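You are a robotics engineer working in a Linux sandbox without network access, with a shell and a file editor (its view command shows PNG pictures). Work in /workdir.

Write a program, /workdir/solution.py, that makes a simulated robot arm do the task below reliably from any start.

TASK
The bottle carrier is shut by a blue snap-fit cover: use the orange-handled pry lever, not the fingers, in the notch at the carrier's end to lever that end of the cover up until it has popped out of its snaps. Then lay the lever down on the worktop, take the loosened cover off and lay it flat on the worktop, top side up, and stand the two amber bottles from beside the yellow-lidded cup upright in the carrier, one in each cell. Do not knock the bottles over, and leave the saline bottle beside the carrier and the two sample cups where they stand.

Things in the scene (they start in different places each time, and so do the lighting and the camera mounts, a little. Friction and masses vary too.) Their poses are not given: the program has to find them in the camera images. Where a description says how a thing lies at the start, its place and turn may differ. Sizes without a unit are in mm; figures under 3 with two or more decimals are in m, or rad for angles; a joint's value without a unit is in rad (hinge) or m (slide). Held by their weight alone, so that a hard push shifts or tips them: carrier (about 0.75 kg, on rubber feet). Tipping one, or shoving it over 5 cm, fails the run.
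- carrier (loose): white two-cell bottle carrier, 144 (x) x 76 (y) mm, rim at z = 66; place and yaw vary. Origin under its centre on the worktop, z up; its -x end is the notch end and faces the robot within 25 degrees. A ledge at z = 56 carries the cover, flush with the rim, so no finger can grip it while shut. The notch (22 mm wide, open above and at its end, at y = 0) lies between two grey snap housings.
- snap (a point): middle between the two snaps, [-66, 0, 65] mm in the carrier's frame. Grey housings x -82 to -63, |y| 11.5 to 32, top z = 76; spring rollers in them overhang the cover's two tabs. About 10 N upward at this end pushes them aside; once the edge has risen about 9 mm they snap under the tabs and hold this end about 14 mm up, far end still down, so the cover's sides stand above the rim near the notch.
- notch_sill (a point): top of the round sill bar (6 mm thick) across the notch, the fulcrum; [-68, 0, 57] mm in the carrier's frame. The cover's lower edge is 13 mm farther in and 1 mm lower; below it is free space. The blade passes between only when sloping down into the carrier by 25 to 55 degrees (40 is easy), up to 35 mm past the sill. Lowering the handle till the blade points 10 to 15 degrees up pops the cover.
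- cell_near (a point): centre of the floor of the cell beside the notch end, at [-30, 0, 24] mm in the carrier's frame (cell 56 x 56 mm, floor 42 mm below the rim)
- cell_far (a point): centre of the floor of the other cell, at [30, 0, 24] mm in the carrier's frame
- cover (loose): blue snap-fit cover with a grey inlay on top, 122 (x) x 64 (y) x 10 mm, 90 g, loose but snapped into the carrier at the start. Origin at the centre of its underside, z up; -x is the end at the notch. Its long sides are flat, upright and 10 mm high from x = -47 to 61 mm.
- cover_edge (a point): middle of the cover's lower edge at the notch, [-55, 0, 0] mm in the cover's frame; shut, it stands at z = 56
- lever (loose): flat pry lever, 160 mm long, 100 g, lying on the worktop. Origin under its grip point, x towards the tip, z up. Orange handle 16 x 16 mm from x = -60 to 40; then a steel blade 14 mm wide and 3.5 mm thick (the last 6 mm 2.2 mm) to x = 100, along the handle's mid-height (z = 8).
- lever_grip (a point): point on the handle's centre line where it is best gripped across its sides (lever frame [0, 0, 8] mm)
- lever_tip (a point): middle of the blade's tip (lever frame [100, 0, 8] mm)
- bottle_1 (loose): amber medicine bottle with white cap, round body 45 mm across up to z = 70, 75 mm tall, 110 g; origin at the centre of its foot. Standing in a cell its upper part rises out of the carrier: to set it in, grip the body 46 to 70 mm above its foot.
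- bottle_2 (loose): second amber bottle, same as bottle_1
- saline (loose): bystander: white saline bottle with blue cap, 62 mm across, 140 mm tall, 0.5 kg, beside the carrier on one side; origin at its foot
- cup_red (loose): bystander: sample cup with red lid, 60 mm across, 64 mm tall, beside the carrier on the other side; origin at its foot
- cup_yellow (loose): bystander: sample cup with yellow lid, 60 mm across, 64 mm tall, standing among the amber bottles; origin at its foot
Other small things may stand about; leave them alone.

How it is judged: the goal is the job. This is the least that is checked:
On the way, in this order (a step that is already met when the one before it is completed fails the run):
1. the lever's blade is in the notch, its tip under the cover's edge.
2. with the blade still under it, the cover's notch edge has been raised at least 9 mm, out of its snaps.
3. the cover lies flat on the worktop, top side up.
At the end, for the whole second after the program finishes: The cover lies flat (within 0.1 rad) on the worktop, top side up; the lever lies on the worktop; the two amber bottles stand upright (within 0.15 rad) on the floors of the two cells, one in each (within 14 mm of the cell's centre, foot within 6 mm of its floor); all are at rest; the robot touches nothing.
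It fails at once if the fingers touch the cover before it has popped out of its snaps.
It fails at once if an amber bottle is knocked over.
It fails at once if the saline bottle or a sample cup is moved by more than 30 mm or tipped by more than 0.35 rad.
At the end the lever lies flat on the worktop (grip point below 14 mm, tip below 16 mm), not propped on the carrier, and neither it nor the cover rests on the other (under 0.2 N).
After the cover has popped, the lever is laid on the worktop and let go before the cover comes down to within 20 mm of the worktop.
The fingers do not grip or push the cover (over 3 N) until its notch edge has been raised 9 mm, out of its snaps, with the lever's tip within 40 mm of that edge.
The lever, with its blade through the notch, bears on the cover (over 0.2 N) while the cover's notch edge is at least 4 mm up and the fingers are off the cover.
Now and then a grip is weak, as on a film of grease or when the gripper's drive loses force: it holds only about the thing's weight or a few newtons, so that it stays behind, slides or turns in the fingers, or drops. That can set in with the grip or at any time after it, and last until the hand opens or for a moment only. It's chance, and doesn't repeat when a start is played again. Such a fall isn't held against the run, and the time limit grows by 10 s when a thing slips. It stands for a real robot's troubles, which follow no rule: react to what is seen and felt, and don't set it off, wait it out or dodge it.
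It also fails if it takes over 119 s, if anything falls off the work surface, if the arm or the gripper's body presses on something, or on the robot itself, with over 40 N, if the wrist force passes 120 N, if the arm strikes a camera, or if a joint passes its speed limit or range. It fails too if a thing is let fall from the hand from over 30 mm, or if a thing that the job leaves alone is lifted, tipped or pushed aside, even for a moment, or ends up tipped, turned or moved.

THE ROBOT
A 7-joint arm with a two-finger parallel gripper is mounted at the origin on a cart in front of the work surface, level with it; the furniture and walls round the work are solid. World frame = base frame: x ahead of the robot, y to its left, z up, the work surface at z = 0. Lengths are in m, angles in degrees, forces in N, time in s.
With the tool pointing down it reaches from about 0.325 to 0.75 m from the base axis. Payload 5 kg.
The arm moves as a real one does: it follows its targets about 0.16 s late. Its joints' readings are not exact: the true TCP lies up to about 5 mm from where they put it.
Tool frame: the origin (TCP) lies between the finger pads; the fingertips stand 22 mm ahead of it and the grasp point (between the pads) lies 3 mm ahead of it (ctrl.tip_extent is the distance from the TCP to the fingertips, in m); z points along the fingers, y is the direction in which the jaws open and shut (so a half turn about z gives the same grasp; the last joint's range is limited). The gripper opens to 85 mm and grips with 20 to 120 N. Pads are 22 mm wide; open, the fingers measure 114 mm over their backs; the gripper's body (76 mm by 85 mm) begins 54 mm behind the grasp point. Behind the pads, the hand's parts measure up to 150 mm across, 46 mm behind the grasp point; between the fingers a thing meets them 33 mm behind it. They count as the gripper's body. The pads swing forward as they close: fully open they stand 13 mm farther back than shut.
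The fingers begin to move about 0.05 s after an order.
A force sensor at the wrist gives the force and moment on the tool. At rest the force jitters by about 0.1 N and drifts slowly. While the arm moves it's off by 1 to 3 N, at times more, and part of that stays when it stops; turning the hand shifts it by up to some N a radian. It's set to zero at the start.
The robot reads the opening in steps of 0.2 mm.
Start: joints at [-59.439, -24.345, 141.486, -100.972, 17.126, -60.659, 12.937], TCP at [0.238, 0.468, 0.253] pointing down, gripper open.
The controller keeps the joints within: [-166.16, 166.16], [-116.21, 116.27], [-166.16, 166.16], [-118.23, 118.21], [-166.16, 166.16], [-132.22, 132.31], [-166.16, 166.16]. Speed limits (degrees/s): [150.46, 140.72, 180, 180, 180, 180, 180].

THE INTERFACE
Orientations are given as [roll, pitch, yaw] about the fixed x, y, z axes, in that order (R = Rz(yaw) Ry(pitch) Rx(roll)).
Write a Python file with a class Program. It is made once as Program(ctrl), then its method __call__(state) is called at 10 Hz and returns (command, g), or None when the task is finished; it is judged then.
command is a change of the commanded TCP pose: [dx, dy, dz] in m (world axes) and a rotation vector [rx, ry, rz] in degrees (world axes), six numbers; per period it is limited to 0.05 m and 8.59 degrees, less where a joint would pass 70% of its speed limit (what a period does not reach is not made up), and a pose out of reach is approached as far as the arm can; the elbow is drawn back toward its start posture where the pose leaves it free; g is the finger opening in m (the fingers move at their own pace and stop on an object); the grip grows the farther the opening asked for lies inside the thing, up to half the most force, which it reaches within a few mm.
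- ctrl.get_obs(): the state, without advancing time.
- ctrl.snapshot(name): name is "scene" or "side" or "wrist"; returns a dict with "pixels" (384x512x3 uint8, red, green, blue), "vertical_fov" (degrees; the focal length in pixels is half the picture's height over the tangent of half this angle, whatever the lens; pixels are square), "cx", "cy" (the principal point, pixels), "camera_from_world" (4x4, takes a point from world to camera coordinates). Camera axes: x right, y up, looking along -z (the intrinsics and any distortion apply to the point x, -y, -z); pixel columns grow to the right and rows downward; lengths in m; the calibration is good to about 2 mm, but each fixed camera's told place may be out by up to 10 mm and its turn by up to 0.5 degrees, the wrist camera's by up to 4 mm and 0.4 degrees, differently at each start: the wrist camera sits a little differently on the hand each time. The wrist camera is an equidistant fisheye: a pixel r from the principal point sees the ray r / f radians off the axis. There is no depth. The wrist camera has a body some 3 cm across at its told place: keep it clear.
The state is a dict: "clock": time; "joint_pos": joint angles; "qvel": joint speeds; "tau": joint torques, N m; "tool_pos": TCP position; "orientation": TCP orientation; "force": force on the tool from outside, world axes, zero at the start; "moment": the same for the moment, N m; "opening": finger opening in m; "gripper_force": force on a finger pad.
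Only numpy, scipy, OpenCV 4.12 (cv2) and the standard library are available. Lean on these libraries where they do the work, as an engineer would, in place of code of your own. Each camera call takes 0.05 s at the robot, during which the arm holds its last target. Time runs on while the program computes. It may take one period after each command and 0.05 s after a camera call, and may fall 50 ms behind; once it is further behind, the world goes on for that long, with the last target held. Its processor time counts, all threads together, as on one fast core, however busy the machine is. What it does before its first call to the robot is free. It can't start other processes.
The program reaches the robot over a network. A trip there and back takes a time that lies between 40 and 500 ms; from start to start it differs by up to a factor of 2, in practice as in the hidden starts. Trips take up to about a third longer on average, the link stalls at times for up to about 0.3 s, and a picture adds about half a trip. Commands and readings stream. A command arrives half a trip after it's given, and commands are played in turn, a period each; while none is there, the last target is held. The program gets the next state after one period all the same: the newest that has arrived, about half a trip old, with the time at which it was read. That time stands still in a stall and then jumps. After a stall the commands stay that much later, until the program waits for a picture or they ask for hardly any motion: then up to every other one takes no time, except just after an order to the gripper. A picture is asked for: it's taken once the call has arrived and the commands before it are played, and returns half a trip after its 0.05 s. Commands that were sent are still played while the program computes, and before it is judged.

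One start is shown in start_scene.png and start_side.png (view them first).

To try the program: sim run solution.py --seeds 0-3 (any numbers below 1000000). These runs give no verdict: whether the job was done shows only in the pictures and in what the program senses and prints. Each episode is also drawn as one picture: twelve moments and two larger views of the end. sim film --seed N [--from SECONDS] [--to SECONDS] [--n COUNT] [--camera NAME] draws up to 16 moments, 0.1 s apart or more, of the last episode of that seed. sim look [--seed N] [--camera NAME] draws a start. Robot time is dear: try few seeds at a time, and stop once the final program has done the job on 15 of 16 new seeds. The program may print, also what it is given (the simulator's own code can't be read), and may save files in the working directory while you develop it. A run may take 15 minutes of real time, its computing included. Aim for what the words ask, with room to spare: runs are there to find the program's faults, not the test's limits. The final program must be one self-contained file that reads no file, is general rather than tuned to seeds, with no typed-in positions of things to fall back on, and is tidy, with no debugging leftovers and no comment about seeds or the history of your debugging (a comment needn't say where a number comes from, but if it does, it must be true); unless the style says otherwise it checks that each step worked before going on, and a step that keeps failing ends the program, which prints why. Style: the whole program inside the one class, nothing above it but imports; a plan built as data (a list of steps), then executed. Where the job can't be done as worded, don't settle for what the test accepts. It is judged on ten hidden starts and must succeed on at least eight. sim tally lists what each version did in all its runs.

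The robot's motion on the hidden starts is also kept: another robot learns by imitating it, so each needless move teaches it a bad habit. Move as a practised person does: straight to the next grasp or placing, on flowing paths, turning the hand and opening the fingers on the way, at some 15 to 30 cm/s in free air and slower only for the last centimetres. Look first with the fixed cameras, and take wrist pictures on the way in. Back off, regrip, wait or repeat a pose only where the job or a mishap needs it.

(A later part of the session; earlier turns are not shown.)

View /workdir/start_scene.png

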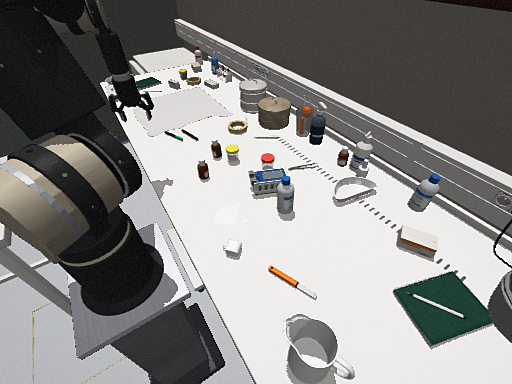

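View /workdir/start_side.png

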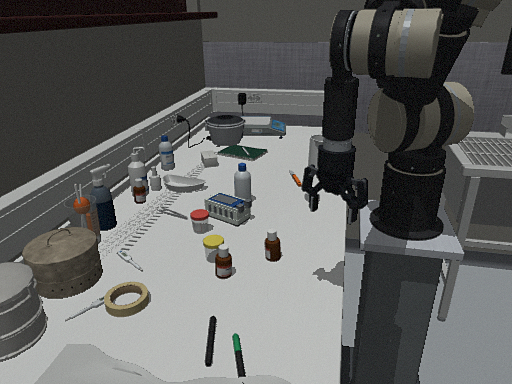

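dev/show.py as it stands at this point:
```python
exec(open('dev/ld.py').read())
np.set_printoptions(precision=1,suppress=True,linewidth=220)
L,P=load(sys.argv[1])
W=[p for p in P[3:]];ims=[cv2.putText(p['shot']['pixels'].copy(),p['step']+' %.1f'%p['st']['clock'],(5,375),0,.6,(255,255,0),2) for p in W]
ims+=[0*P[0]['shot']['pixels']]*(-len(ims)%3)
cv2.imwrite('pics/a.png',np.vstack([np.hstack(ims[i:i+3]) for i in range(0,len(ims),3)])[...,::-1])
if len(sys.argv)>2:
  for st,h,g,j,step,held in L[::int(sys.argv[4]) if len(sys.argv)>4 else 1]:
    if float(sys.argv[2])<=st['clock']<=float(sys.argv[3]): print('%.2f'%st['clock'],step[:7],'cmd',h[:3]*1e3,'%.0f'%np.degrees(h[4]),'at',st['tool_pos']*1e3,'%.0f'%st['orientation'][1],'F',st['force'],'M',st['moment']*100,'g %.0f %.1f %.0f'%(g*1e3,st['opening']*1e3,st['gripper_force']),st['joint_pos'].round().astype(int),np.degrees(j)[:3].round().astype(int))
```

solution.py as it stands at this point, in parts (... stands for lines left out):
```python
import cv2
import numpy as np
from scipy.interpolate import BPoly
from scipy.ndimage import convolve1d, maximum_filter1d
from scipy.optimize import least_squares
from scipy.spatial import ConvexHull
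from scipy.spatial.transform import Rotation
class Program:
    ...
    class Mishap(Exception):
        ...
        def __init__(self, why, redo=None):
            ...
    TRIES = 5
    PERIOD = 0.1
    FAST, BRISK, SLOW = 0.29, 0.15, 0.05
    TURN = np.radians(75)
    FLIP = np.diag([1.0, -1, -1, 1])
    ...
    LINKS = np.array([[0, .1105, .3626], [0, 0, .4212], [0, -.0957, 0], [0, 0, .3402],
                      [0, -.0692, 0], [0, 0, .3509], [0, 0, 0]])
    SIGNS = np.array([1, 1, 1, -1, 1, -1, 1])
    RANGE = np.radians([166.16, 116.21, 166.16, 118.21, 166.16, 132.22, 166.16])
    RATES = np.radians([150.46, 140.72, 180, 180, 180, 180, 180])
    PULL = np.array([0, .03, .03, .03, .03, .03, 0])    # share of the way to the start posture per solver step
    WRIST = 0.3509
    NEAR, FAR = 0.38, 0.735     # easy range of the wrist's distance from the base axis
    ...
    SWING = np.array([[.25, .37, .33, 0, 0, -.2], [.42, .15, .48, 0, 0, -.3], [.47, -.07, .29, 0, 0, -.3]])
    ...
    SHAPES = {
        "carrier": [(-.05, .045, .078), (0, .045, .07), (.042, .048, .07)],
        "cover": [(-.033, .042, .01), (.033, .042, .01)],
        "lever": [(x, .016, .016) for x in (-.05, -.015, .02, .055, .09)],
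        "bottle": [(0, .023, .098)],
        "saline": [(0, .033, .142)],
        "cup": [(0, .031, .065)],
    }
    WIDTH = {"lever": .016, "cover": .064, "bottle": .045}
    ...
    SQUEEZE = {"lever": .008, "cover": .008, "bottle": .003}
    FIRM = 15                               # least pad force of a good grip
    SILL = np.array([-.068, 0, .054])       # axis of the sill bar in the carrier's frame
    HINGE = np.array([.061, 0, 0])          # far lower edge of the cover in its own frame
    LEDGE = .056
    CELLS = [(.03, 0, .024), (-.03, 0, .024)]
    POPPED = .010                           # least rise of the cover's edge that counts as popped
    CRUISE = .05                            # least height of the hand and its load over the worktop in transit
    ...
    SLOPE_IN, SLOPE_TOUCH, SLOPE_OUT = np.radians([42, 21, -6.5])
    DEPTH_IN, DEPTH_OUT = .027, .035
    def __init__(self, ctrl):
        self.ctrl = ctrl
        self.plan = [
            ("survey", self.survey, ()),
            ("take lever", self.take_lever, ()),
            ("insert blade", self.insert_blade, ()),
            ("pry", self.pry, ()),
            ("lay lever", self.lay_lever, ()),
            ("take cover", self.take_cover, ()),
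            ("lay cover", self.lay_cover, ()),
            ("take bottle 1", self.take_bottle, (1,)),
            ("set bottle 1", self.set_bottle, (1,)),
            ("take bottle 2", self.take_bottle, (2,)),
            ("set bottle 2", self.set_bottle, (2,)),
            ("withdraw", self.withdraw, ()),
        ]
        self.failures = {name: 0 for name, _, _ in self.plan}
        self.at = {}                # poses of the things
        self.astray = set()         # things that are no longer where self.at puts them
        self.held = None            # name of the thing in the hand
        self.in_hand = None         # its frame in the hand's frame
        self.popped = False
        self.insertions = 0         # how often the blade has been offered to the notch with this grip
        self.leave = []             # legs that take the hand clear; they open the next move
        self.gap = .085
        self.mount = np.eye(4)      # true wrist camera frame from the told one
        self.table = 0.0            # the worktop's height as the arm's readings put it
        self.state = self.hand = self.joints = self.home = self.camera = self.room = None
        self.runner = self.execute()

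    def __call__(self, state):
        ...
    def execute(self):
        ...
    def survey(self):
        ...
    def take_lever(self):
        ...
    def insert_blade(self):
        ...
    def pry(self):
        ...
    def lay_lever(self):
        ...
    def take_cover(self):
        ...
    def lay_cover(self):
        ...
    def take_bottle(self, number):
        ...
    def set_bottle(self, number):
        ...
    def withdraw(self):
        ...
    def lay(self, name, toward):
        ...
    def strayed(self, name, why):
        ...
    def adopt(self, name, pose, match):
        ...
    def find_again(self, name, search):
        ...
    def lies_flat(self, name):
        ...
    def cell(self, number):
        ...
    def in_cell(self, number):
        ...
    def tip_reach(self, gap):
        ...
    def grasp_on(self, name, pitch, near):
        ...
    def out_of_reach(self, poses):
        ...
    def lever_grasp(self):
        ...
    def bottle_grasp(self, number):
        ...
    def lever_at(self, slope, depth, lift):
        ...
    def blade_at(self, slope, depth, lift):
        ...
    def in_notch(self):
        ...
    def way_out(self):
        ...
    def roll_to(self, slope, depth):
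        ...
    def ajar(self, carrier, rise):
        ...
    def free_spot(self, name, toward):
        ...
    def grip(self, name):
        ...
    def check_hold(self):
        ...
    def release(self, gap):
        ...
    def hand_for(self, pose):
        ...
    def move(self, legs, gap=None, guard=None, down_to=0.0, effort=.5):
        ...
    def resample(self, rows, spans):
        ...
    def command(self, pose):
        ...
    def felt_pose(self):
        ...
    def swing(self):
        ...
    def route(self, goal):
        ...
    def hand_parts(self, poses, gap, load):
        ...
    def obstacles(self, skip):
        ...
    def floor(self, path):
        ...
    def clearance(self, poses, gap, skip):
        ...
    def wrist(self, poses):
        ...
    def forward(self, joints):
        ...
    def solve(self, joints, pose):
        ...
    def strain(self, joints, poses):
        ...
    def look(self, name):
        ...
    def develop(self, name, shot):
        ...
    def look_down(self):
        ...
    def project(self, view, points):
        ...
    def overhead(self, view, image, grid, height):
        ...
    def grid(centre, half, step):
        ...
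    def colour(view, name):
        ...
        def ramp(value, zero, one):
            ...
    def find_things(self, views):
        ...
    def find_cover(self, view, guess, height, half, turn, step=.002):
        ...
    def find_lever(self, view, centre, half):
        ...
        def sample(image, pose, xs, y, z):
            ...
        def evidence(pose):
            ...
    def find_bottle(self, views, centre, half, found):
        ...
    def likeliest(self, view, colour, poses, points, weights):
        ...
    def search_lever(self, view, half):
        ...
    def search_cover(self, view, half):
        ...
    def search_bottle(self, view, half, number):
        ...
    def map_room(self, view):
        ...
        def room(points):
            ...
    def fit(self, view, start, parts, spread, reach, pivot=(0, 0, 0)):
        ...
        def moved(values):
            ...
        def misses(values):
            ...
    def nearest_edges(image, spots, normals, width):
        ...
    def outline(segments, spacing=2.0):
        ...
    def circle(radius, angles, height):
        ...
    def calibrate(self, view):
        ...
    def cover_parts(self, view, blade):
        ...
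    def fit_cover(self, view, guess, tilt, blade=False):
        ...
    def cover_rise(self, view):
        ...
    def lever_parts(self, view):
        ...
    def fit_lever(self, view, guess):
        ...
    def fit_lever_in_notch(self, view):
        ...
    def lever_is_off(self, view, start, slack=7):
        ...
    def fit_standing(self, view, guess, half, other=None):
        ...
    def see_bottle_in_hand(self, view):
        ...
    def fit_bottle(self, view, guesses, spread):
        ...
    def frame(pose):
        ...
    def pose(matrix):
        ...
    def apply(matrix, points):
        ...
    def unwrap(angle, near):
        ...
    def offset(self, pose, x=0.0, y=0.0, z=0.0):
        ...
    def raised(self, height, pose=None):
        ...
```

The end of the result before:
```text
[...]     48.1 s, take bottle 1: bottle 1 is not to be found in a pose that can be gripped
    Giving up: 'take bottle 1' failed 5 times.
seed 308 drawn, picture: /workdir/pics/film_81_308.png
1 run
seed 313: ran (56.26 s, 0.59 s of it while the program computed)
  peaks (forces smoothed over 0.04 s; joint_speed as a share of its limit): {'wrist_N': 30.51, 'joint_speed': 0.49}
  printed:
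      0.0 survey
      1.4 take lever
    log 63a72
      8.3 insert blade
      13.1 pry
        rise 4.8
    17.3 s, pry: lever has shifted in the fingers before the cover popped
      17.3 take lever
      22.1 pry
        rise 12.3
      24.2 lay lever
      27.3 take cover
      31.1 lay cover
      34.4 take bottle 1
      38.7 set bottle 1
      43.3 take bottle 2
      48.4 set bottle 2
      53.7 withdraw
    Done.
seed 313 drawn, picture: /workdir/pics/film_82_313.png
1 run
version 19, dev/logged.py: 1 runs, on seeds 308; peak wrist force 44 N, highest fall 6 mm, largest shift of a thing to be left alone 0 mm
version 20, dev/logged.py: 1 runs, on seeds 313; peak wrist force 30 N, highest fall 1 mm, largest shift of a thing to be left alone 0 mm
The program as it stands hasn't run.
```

```bash
cd /workdir && python3 dev/show.py b7f57 31.5 43 | cut -c1-145 | awk 'NR<28 || NR%2'; python3 - <<'EOF'
exec(open('dev/ld.py').read())
L,P=load('b7f57')
for q in P[3:]: print(q['step'],round(q['st']['clock'],1),q['at']['carrier']*[1e3,1e3,1e3,57,57,57],q['at'].get('cover',np.zeros(6))*[1e3,1e3,1e3,57,57,57])
EOF
```

View /workdir/pics/a.png

```text
31.51 take bo cmd [585.7 280.5 112.9] 0 at [579.7 271.9 137.1] -0 F [-0.4 -0.7 -0.5] M [-0.9  0.2 -4.1] g 66 75.1 0 [ 10  44  35 -79 -26 -65  88]
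31.60 take bo cmd [587.6 282.4 103.1] 0 at [579.8 273.4 136.5] -0 F [ 0.4 -0.6 -0.7] M [-3.2  0.3 -2.9] g 66 66.6 0 [ 10  44  35 -79 -26 -65  88]
31.72 take bo cmd [588.5 283.2  94. ] 0 at [580.5 278.  132.2] -0 F [-0.3  0.6  0.2] M [ 2.5  1.3 -1.8] g 66 66.1 0 [  9  44  37 -79 -28 -65  89]
31.82 take bo cmd [588.6 283.4  85.3] 0 at [582.7 279.3 124.4] -0 F [0.4 0.2 0.5] M [ 1.4  0.5 -1.4] g 66 66.1 0 [  8  45  39 -80 -30 -65  90] [ 
31.91 take bo cmd [588.6 283.4  77.6] 0 at [584.8 279.4 114.8] 0 F [ 0.1 -1.3  0.2] M [-1.1 -0.9 -2.6] g 66 66.1 0 [  7  46  41 -80 -31 -65  91] 
32.01 take bo cmd [588.6 283.4  71.9] 0 at [586.3 280.7 104. ] 0 F [-0.5 -0.1 -0.1] M [-0.7 -0.6  0. ] g 66 66.1 0 [  6  47  42 -80 -33 -65  93] 
32.11 take bo cmd [588.6 283.4  69. ] 0 at [586.9 282.   94.3] 0 F [0.5 0.2 0. ] M [ 1.5 -0.1 -0.9] g 66 66.1 0 [  5  48  44 -81 -35 -65  94] [ 5
32.21 take bo cmd [588.6 283.4  68. ] 0 at [587.7 282.6  86.6] 0 F [ 0.4  0.3 -0.3] M [ 1.1  0.8 -2.4] g 66 66.1 0 [  5  49  45 -82 -36 -64  95] 
32.31 take bo cmd [588.6 283.4  68. ] 0 at [588.4 283.   80.3] 0 F [-0.5  0.4 -0.1] M [ 1.   1.9 -1.7] g 66 66.1 0 [  4  50  46 -83 -38 -64  96] 
32.41 take bo cmd [588.6 283.4  68. ] 0 at [588.6 283.2  74.8] 0 F [-0.9 -0.1  0.1] M [ 0.4  0.4 -0.7] g 66 66.1 0 [  3  50  47 -83 -39 -63  97] 
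32.52 take bo cmd [588.6 283.4  68. ] 0 at [588.5 283.2  70.4] 0 F [-1.1  0.  -0.6] M [-0.3  0.1 -1.1] g 42 66.1 0 [  2  51  48 -84 -40 -63  97] 
32.61 take bo cmd [588.6 283.4  68. ] 0 at [588.7 283.8  68.6] 0 F [-0.9 -0.4 -0. ] M [-0.6 -0.6 -2.2] g 42 66.1 0 [  2  51  49 -84 -41 -63  98] 
32.71 take bo cmd [588.6 283.4  68. ] 0 at [588.8 283.6  68.4] 0 F [-0.4 -0.2  0.1] M [-1.8  0.  -2.8] g 42 66.1 0 [  1  51  50 -85 -42 -64  99] 
32.81 take bo cmd [588.6 283.4  68. ] 0 at [589.1 283.6  68.9] 0 F [-0.6 -0.4 -0.2] M [ 0.4  0.2 -1.1] g 42 57.8 0 [  1  51  51 -85 -42 -64  99] 
32.92 take bo cmd [588.6 283.4  68. ] 0 at [589.2 283.5  69. ] -0 F [-2.4 -1.9  6.7] M [-26.8  32.   -3.1] g 42 42.8 6 [  0  51  52 -85 -43 -64 1
32.99 take bo cmd [588.6 283.4  68. ] 0 at [589.2 283.4  69. ] -0 F [-2.8 -1.4 12.4] M [-25.5  53.9  -1.9] g 42 42.3 15 [  0  52  52 -86 -43 -65 
33.11 take bo cmd [588.6 283.4  68. ] 0 at [589.3 283.4  69. ] -0 F [-3.1 -2.  13.4] M [-35.1  55.   -2.3] g 42 42.3 15 [ -1  52  53 -86 -44 -65 
33.21 take bo cmd [588.6 283.4  68. ] 0 at [589.2 283.4  69. ] -0 F [-3.3 -1.7 12.6] M [-34.7  54.   -3.9] g 42 42.3 15 [ -2  52  54 -86 -45 -65 
33.31 take bo cmd [588.6 283.4  68. ] 0 at [589.2 283.4  69. ] -0 F [-3.4 -2.1 12.9] M [-34.7  57.7  -2.2] g 65 42.3 15 [ -2  52  55 -86 -45 -66 
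33.40 take bo cmd [588.6 283.4  68. ] 0 at [589.2 283.4  69. ] -0 F [-3.3 -2.2 13.1] M [-37.5  58.9  -3.5] g 65 42.3 15 [ -2  52  56 -87 -46 -66 
33.52 take bo cmd [588.6 283.4  73.8] 0 at [589.2 283.4  69. ] -0 F [-3.4 -2.  12.6] M [-36.   53.2  -2.6] g 65 42.3 15 [ -3  52  56 -87 -46 -66 
33.92 take bo cmd [588.6 283.4  82.4] 0 at [588.7 283.2  67.7] 0 F [-0.4 -0.4 -0.2] M [ 0.5  0.9 -2.4] g 65 64.9 0 [ -4  53  58 -88 -47 -67 103] 
34.02 take bo cmd [588.6 283.4  93.8] 0 at [588.7 283.1  67.8] 0 F [-0.5 -0.8 -0. ] M [ 0.9 -0.7 -3.7] g 65 64.9 0 [ -4  53  58 -88 -47 -67 103] 
34.12 take bo cmd [588.5 283.5 106.3] 0 at [588.4 283.2  68.1] 0 F [-1.  -1.1 -0.4] M [-0.2 -0.2 -3.9] g 75 64.9 0 [ -4  53  58 -88 -47 -67 103] 
34.22 take bo cmd [588.2 283.7 118.4] 0 at [587.9 283.6  70.8] 0 F [-0.8 -0.5 -0.7] M [-0.8 -0.6 -2.3] g 75 64.9 0 [ -4  53  59 -88 -47 -67 103] 
34.33 take bo cmd [587.  284.7 128.2] 0 at [587.5 283.9  78. ] 0 F [-0.7  0.1 -0.2] M [ 0.   0.4 -2.4] g 75 64.9 0 [ -4  52  59 -88 -47 -68 103] 
34.40 take bo cmd [585.  286.2 134.4] 0 at [587.6 283.5  85.5] 0 F [-1.  -0.8 -0.4] M [-1.4  2.5 -4.5] g 75 67.3 0 [ -5  52  60 -88 -47 -69 103] 
34.62 take bo cmd [581.4 289.1 136.5] 0 at [589.3 283.4 112.9] -0 F [ 0.7  0.3 -0.1] M [-1.1  0.1 -1. ] g 75 75.1 0 [ -6  50  62 -87 -45 -71 103]
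34.80 take bo cmd [582.5 288.3 129.8] 0 at [587.4 285.3 130.3] -0 F [-1.  -0.7  1.1] M [-1.   0.2 -2.9] g 66 75.1 0 [ -7  48  64 -87 -45 -73 102]
35.35 take bo cmd [586.9 285.  109.7] 0 at [580.6 289.4 135.3] 0 F [-0.5 -0.6 -0.4] M [ 0.8  0.5 -3.4] g 66 75.1 0 [ -7  48  66 -88 -45 -74 103] 
35.56 take bo cmd [588.6 283.7  87.9] 0 at [583.2 288.4 131.9] -0 F [-0.4 -0.5  0.3] M [ 0.2  1.4 -2.1] g 66 66.1 0 [ -8  48  66 -88 -46 -74 103]
35.76 take bo cmd [588.6 283.7  72.4] 0 at [586.3 285.8 111.8] 0 F [-0.5  0.5  1.2] M [-0.1  0.2 -2.8] g 66 66.1 0 [ -8  51  66 -88 -48 -73 103] 
35.95 take bo cmd [588.6 283.7  68. ] 0 at [587.5 283.1  89.8] 0 F [-0.7 -0.3 -1.6] M [ 0.2 -0.2 -1.9] g 66 66.1 0 [ -8  53  65 -89 -49 -72 104] 
36.16 take bo cmd [588.6 283.7  68. ] 0 at [588.5 283.3  75.1] 0 F [-0.9 -0.1 -0.1] M [ 0.1  0.  -2.6] g 66 66.1 0 [ -8  54  65 -89 -51 -70 105] 
36.35 take bo cmd [588.6 283.7  68. ] 0 at [588.4 283.9  69.2] 0 F [-0.6 -0.5 -0.3] M [ 1.5  1.1 -2. ] g 42 66.1 0 [ -8  55  65 -90 -52 -70 105] 
36.55 take bo cmd [588.6 283.7  68. ] 0 at [588.8 283.9  68.7] -0 F [-0.7 -0.3 -0.4] M [-0.6  0.5 -2.1] g 42 59.0 0 [ -8  55  65 -90 -52 -70 105]
36.76 set bot cmd [588.6 283.7  72.8] 0 at [589.2 284.5  68.9] -0 F [-2.3 -1.8 11.7] M [-35.8  41.3  -2.5] g 42 42.3 16 [ -8  55  65 -90 -52 -70 
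36.97 set bot cmd [588.6 283.7  94.8] 0 at [589.2 284.4  68.9] -0 F [-2.9 -1.4 11.5] M [-24.8  45.3  -2.1] g 42 42.3 16 [ -8  55  65 -90 -52 -70 
37.15 set bot cmd [591.6 272.8 124.6] -0 at [588.  284.   70.4] 0 F [ 0.8 -0.6 -1.6] M [ 0.2  0.8 -1.9] g 42 42.3 15 [ -8  55  65 -90 -52 -70 105
37.36 set bot cmd [602.4 232.6 140.8] -0 at [587.7 283.8  89.2] 0 F [-0.3 -3.1  0.1] M [ 1.1  1.7 -3.3] g 42 42.3 15 [ -8  53  67 -89 -50 -72 104
37.55 set bot cmd [616.9 179.  149. ] -0 at [591.5 276.7 119.5] -0 F [-1.9  1.  -0.8] M [ 6.9  2.  -2.1] g 42 42.3 15 [-10  50  68 -89 -48 -74 10
37.75 set bot cmd [631.6 124.9 155.7] -0 at [601.7 244.8 141. ] -0 F [-0.4 -0.6 -0.7] M [ 5.6  2.2 -1.6] g 42 42.3 15 [-14  49  70 -89 -47 -76  9
37.97 set bot cmd [646.   71.5 161.4] -0 at [617.1 187.6 151.1] -0 F [-0.1 -0.4 -2.8] M [ 0.4  2.4 -2.1] g 42 42.3 15 [-21  48  72 -90 -47 -77  8
38.17 set bot cmd [658.3  26.1 164.2] -0 at [630.6 133.2 157.8] -0 F [-2.8  0.1 -1.4] M [ 0.4  1.4 -1.2] g 42 42.3 15 [-26  48  74 -90 -47 -78  7
38.35 set bot cmd [665.9  -2.1 162. ] -0 at [643.9  83.9 163.6] -0 F [-0.3  0.3 -0.3] M [ 0.1  2.4 -2.5] g 42 42.3 15 [-31  48  75 -89 -48 -80  6
38.56 set bot cmd [668.9 -12.9 159.3] -0 at [656.8  34.2 166.7] -0 F [ 0.6 -0.7 -0.1] M [-2.4 -0.5 -0.9] g 42 42.3 15 [-35  50  76 -86 -49 -82  5
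38.76 set bot cmd [669.2 -14.  155.9] -0 at [664.9   2.5 165. ] -0 F [ 0.7 -0.3 -1.8] M [-4.5  0.4 -2.4] g 42 42.3 15 [-37  51  77 -84 -50 -83  4
39.28 set bot cmd [669.2 -14.  145.4] -0 at [669.1 -13.8 160. ] -0 F [-0.1 -0.4 -0.7] M [ 0.3  0.  -1.4] g 42 42.3 15 [-38  52  76 -83 -50 -83  3
39.49 set bot cmd [669.2 -14.  131.3] -0 at [669.9 -14.2 156.4] -0 F [-0.5 -0.2 -0.4] M [-1.4  2.1 -1.8] g 42 42.3 15 [-38  52  75 -83 -50 -83  3
39.68 set bot cmd [669.2 -14.  115.3] -0 at [669.4 -14.1 146.3] -0 F [-1.5  0.5 -1.1] M [-0.7  0.5 -2. ] g 42 42.3 15 [-37  52  75 -84 -51 -82  3
39.89 set bot cmd [669.2 -14.  113.7] -0 at [669.  -14.1 132.1] 0 F [-12.6  -3.2  27.6] M [-50.2 228.3  -5.7] g 42 42.3 18 [-37  53  73 -84 -51 -
40.08 set bot cmd [669.2 -14.  134.6] -0 at [668.9 -14.1 118.1] 0 F [-6.5 -0.3  8.1] M [  5.3 116.6  -1. ] g 42 42.3 15 [-37  54  72 -85 -52 -79 
40.27 set bot cmd [669.2 -14.  154.3] -0 at [667.3 -13.5 110. ] 0 F [-6.4 -1.9  4.2] M [-38.5 111.2  -9.6] g 42 42.3 14 [-36  55  72 -85 -52 -78 
40.48 set bot cmd [669.2 -14.  159.1] -0 at [667.8 -13.5 125.8] 0 F [-1.  -0.2 -1.4] M [-1.1  6.1 -2.1] g 42 42.3 14 [-36  53  72 -84 -51 -79  39
40.68 set bot cmd [669.2 -14.  155.9] -0 at [670.2 -13.5 151.5] -0 F [ 0.2 -0.8 -2.2] M [1.1 0.5 0.4] g 42 42.3 14 [-36  51  73 -83 -49 -81  39] 
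41.23 set bot cmd [669.2 -14.  145.4] -0 at [668.9 -14.  157.8] 0 F [-0.6 -0.5 -1.2] M [-0.8  2.9 -2.9] g 42 42.3 14 [-36  51  73 -82 -49 -82  38
41.42 set bot cmd [669.2 -14.  131.3] -0 at [669.5 -14.1 157.2] -0 F [-0.7 -0.7 -1.4] M [ 0.1  2.3 -1.2] g 42 42.3 14 [-36  51  73 -83 -49 -82  3
41.63 set bot cmd [669.2 -14.  115.3] -0 at [669.4 -14.6 147.1] -0 F [-1.4 -0.5 -0.2] M [-1.4 -0.5 -2.2] g 42 42.3 14 [-36  52  72 -83 -49 -81  3
41.83 set bot cmd [669.2 -14.  101.8] -0 at [669.  -13.8 132.8] 0 F [-1.1  0.2 -2.2] M [-0.8  1.4 -1.9] g 42 42.3 14 [-36  53  72 -84 -50 -79  39
42.02 set bot cmd [669.2 -14.   96.4] -0 at [668.7 -14.  117.9] 0 F [-8.7  0.3 10.8] M [ 25.3 148.3   3.3] g 42 42.3 18 [-36  54  71 -85 -51 -78 
42.23 set bot cmd [669.2 -14.   95.9] -0 at [668.4 -13.7 103.2] 0 F [-6.5  0.   6.6] M [ 13.6 116.4   8.2] g 42 42.3 20 [-36  55  70 -85 -52 -77 
42.42 set bot cmd [669.2 -14.   95.9] -0 at [667.6 -13.6  96.7] 0 F [-16.1  -0.3  28.5] M [  9.6 304.3  11. ] g 62 42.3 25 [-35  55  69 -85 -52 -
42.94 take bo cmd [669.2 -14.  111.4] -0 at [668.8 -13.8  95.2] 0 F [ 0.4 -0.1 -0.2] M [ 0.2 -0.5 -0.4] g 62 62.0 0 [-35  55  69 -85 -52 -76  40]
take lever 6.1 [640.   -16.     0.     0.     0.     4.27] [0. 0. 0. 0. 0. 0.]
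insert blade 10.9 [640.   -16.     0.     0.     0.     4.27] [0. 0. 0. 0. 0. 0.]
pry 16.7 [638.91 -14.12   2.03  -0.    -0.     0.08] [0. 0. 0. 0. 0. 0.]
insert blade 19.7 [638.91 -14.12   2.03  -0.    -0.     0.08] [0. 0. 0. 0. 0. 0.]
lay lever 22.9 [638.91 -14.12   2.03  -0.    -0.     0.08] [0. 0. 0. 0. 0. 0.]
take cover 24.8 [638.91 -14.12   2.03  -0.    -0.     0.08] [639.36 -14.12  65.39  -0.     6.9    0.08]
lay cover 29.5 [639.27 -13.32   1.36  -0.     0.    -1.09] [453.74 193.75   8.94   0.02   0.29  18.67]
take bottle 1 31.3 [639.27 -13.32   1.36  -0.     0.    -1.09] [453.24 194.11   0.69  -0.23  -0.85  18.64]
take bottle 1 33.8 [639.27 -13.32   1.36  -0.     0.    -1.09] [453.24 194.11   0.69  -0.23  -0.85  18.64]
take bottle 1 35.1 [639.27 -13.32   1.36  -0.     0.    -1.09] [453.24 194.11   0.69  -0.23  -0.85  18.64]
set bottle 1 39.1 [639.27 -13.32   1.36  -0.     0.    -1.09] [453.24 194.11   0.69  -0.23  -0.85  18.64]
set bottle 1 41.0 [639.27 -13.32   1.36  -0.     0.    -1.09] [453.24 194.11   0.69  -0.23  -0.85  18.64]
set bottle 1 42.9 [639.27 -13.32   1.36  -0.     0.    -1.09] [453.24 194.11   0.69  -0.23  -0.85  18.64]
take bottle 1 44.2 [639.27 -13.32   1.36  -0.     0.    -1.09] [453.24 194.11   0.69  -0.23  -0.85  18.64]
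take bottle 1 44.6 [639.27 -13.32   1.36  -0.     0.    -1.09] [453.24 194.11   0.69  -0.23  -0.85  18.64]
take bottle 1 45.3 [639.27 -13.32   1.36  -0.     0.    -1.09] [453.24 194.11   0.69  -0.23  -0.85  18.64]
take bottle 1 45.8 [639.27 -13.32   1.36  -0.     0.    -1.09] [453.24 194.11   0.69  -0.23  -0.85  18.64]
take bottle 1 46.5 [639.27 -13.32   1.36  -0.     0.    -1.09] [453.24 194.11   0.69  -0.23  -0.85  18.64]
take bottle 1 46.9 [639.27 -13.32   1.36  -0.     0.    -1.09] [453.24 194.11   0.69  -0.23  -0.85  18.64]
take bottle 1 47.6 [639.27 -13.32   1.36  -0.     0.    -1.09] [453.24 194.11   0.69  -0.23  -0.85  18.64]
take bottle 1 48.1 [639.27 -13.32   1.36  -0.     0.    -1.09] [453.24 194.11   0.69  -0.23  -0.85  18.64]
```

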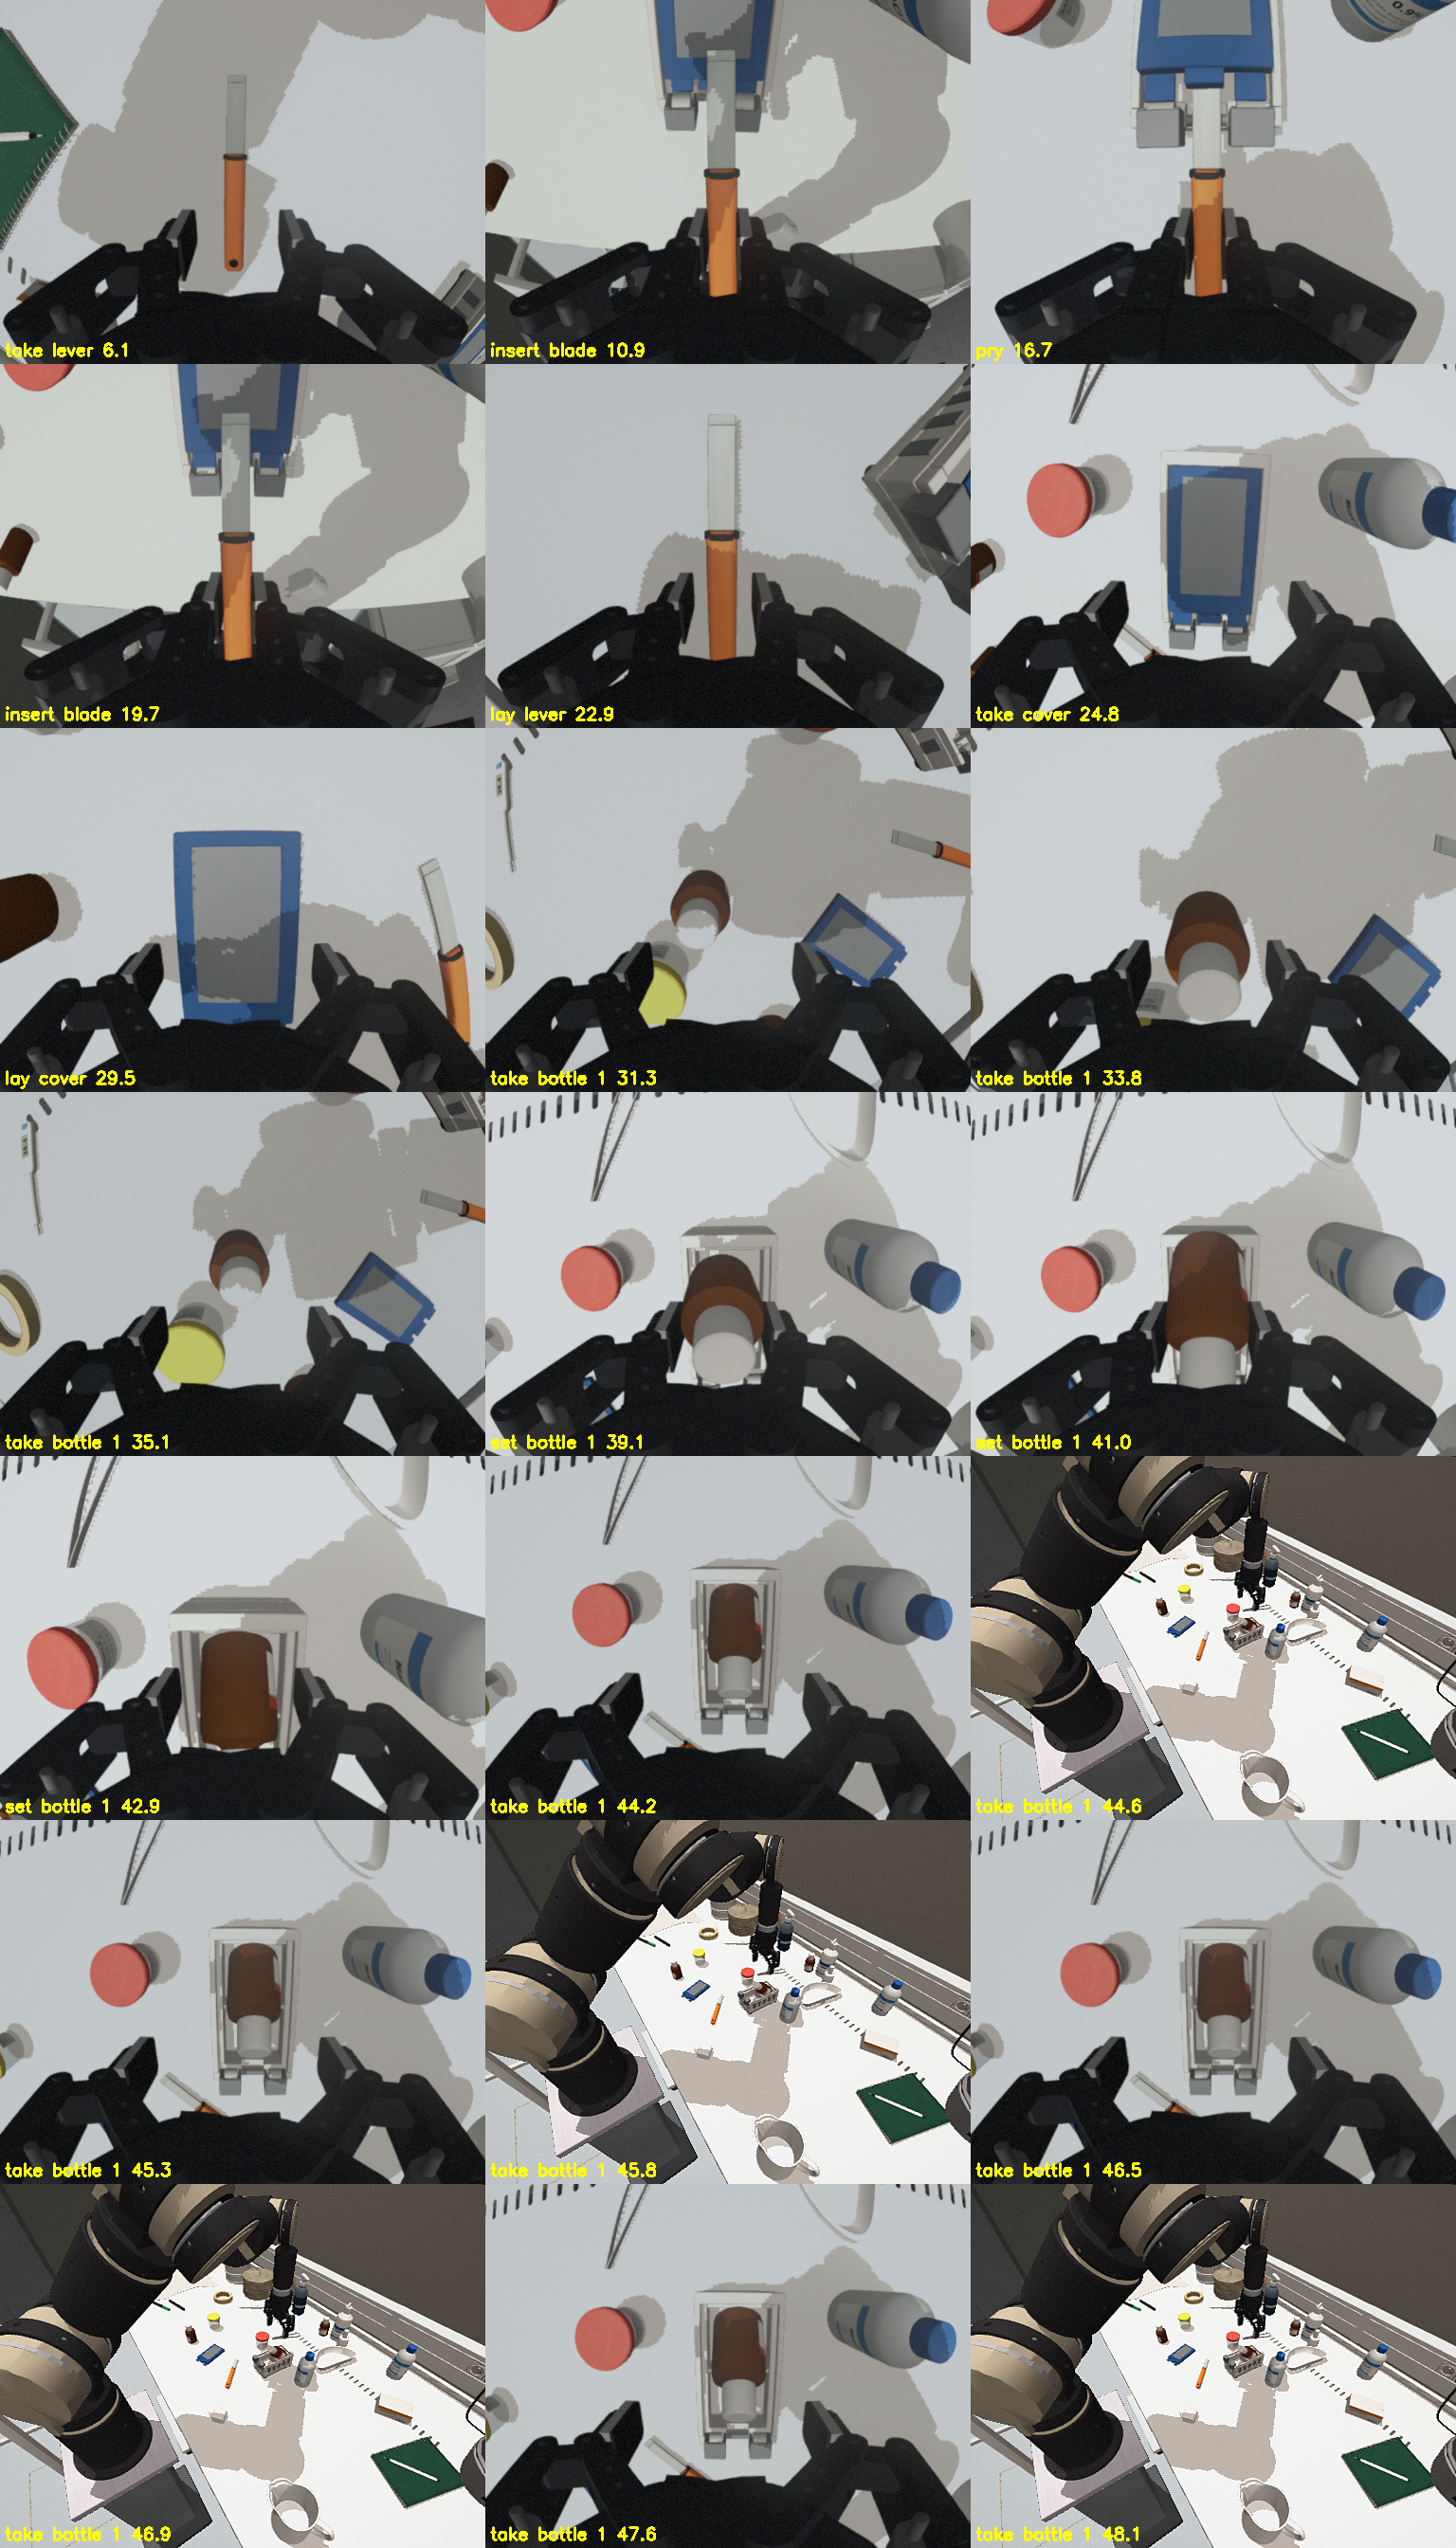

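```bash
cd /workdir && cat > dev/t23.py <<'EOF'
exec(open('dev/ld.py').read())
ims=[]
for tag,steps in(('b7f57',[('take cover',0),('set bottle 1',0),('take bottle 1',3)]),('63a72',[('take cover',0),('set bottle 1',0),('set bottle 2',0)])):
  L,P=load(tag);car=P[-1]['at']['carrier']
  for stp,k in steps:
    q=[q for q in P if q['step']==stp and q['name']=='wrist'][k];p,v=restore(q)
    seg=[((-72,-38,66),(72,-38,66)),((72,-38,66),(72,38,66)),((72,38,66),(-72,38,66))]
    for s in(1,-1): seg+=[((-82,s*11.5,76),(-82,s*32,76)),((-82,s*32,76),(-63,s*32,76)),((-82,s*11.5,76),(-63,s*11.5,76))]
    im=cv2.resize(v['raw'][40:340,136:376],None,fx=2.5,fy=2.5,interpolation=cv2.INTER_CUBIC).clip(0,255).astype('u1')
    def draw(pts,c):
        for a in p.project(v,pts): cv2.circle(im,tuple(((a-[136,40]+.5)*2.5).astype(int).tolist()),1,c,-1)
    draw(p.apply(p.frame(car),p.outline(seg,3)[0]),(255,0,0));A=np.linspace(0,6.28,40)
    if p.held: draw(p.apply(v['hand']@p.in_hand,np.vstack([p.circle(.022,A,0),p.circle(.0135,A,.07),p.circle(.0135,A,.09)])),(0,255,0));print(p.pose(p.in_hand)*[1e3,1e3,1e3,57,57,57])
    ims.append(im)
cv2.imwrite('pics/a.png',np.vstack([np.hstack(ims[:3]),np.hstack(ims[3:])])[...,::-1])
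import glob
for f in sorted(glob.glob('data/q_*')):
    L,P=load(f[7:12]);print(f[7:12],[(n,round(np.median([l[2] for l in L if l[5]==n])*1e3),round(np.median([l[0]['opening'] for l in L if l[5]==n])*1e3,1),round(np.median([l[0]['gripper_force'] for l in L if l[5]==n]))) for n in('bottle 1','bottle 2') if any(l[5]==n for l in L)])
EOF
python3 dev/t23.py
```

View /workdir/pics/a.png

```text
[  0.05   0.   -67.54  -0.06   0.04  -0.  ]
[ -0.55   0.   -67.29  -0.03   0.05  -0.  ]
[ -0.25   0.   -66.89  -0.02   0.02  -0.  ]
1e7e5 [('bottle 1', 37, np.float64(41.3), 61), ('bottle 2', 37, np.float64(44.5), 2)]
26dd2 [('bottle 1', 37, np.float64(40.6), 60), ('bottle 2', 37, np.float64(41.3), 61)]
526f8 [('bottle 1', 37, np.float64(41.3), 61), ('bottle 2', 37, np.float64(41.3), 61)]
63a72 [('bottle 1', 42, np.float64(42.5), 24), ('bottle 2', 42, np.float64(42.3), 16)]
7d207 [('bottle 1', 37, np.float64(42.0), 61), ('bottle 2', 37, np.float64(41.3), 61)]
81c52 [('bottle 1', 37, np.float64(41.3), 61), ('bottle 2', 37, np.float64(41.6), 61)]
83347 [('bottle 1', 37, np.float64(41.8), 61), ('bottle 2', 37, np.float64(44.5), 2)]
8c619 [('bottle 1', 37, np.float64(41.3), 61), ('bottle 2', 37, np.float64(41.8), 61)]
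9aaf5 [('bottle 1', 37, np.float64(41.8), 61), ('bottle 2', 37, np.float64(41.3), 61)]
b7f57 [('bottle 1', 42, np.float64(42.3), 15)]
c830c [('bottle 1', 42, np.float64(42.5), 28), ('bottle 2', 42, np.float64(42.5), 23)]
cae9f [('bottle 1', 37, np.float64(40.3), 60), ('bottle 2', 37, np.float64(41.1), 61)]
d1327 [('bottle 1', 37, np.float64(40.3), 60), ('bottle 2', 37, np.float64(41.6), 61)]
def77 [('bottle 1', 37, np.float64(40.6), 60), ('bottle 2', 37, np.float64(42.0), 61)]
e7c66 [('bottle 1', 42, np.float64(42.5), 27), ('bottle 2', 42, np.float64(42.5), 30)]
ece78 [('bottle 1', 37, np.float64(41.3), 61), ('bottle 2', 37, np.float64(41.3), 61)]
f7e23 [('bottle 1', 37, np.float64(40.8), 61), ('bottle 2', 37, np.float64(41.8), 61)]
ff26f [('bottle 1', 37, np.float64(41.6), 61), ('bottle 2', 37, np.float64(42.0), 61)]
```

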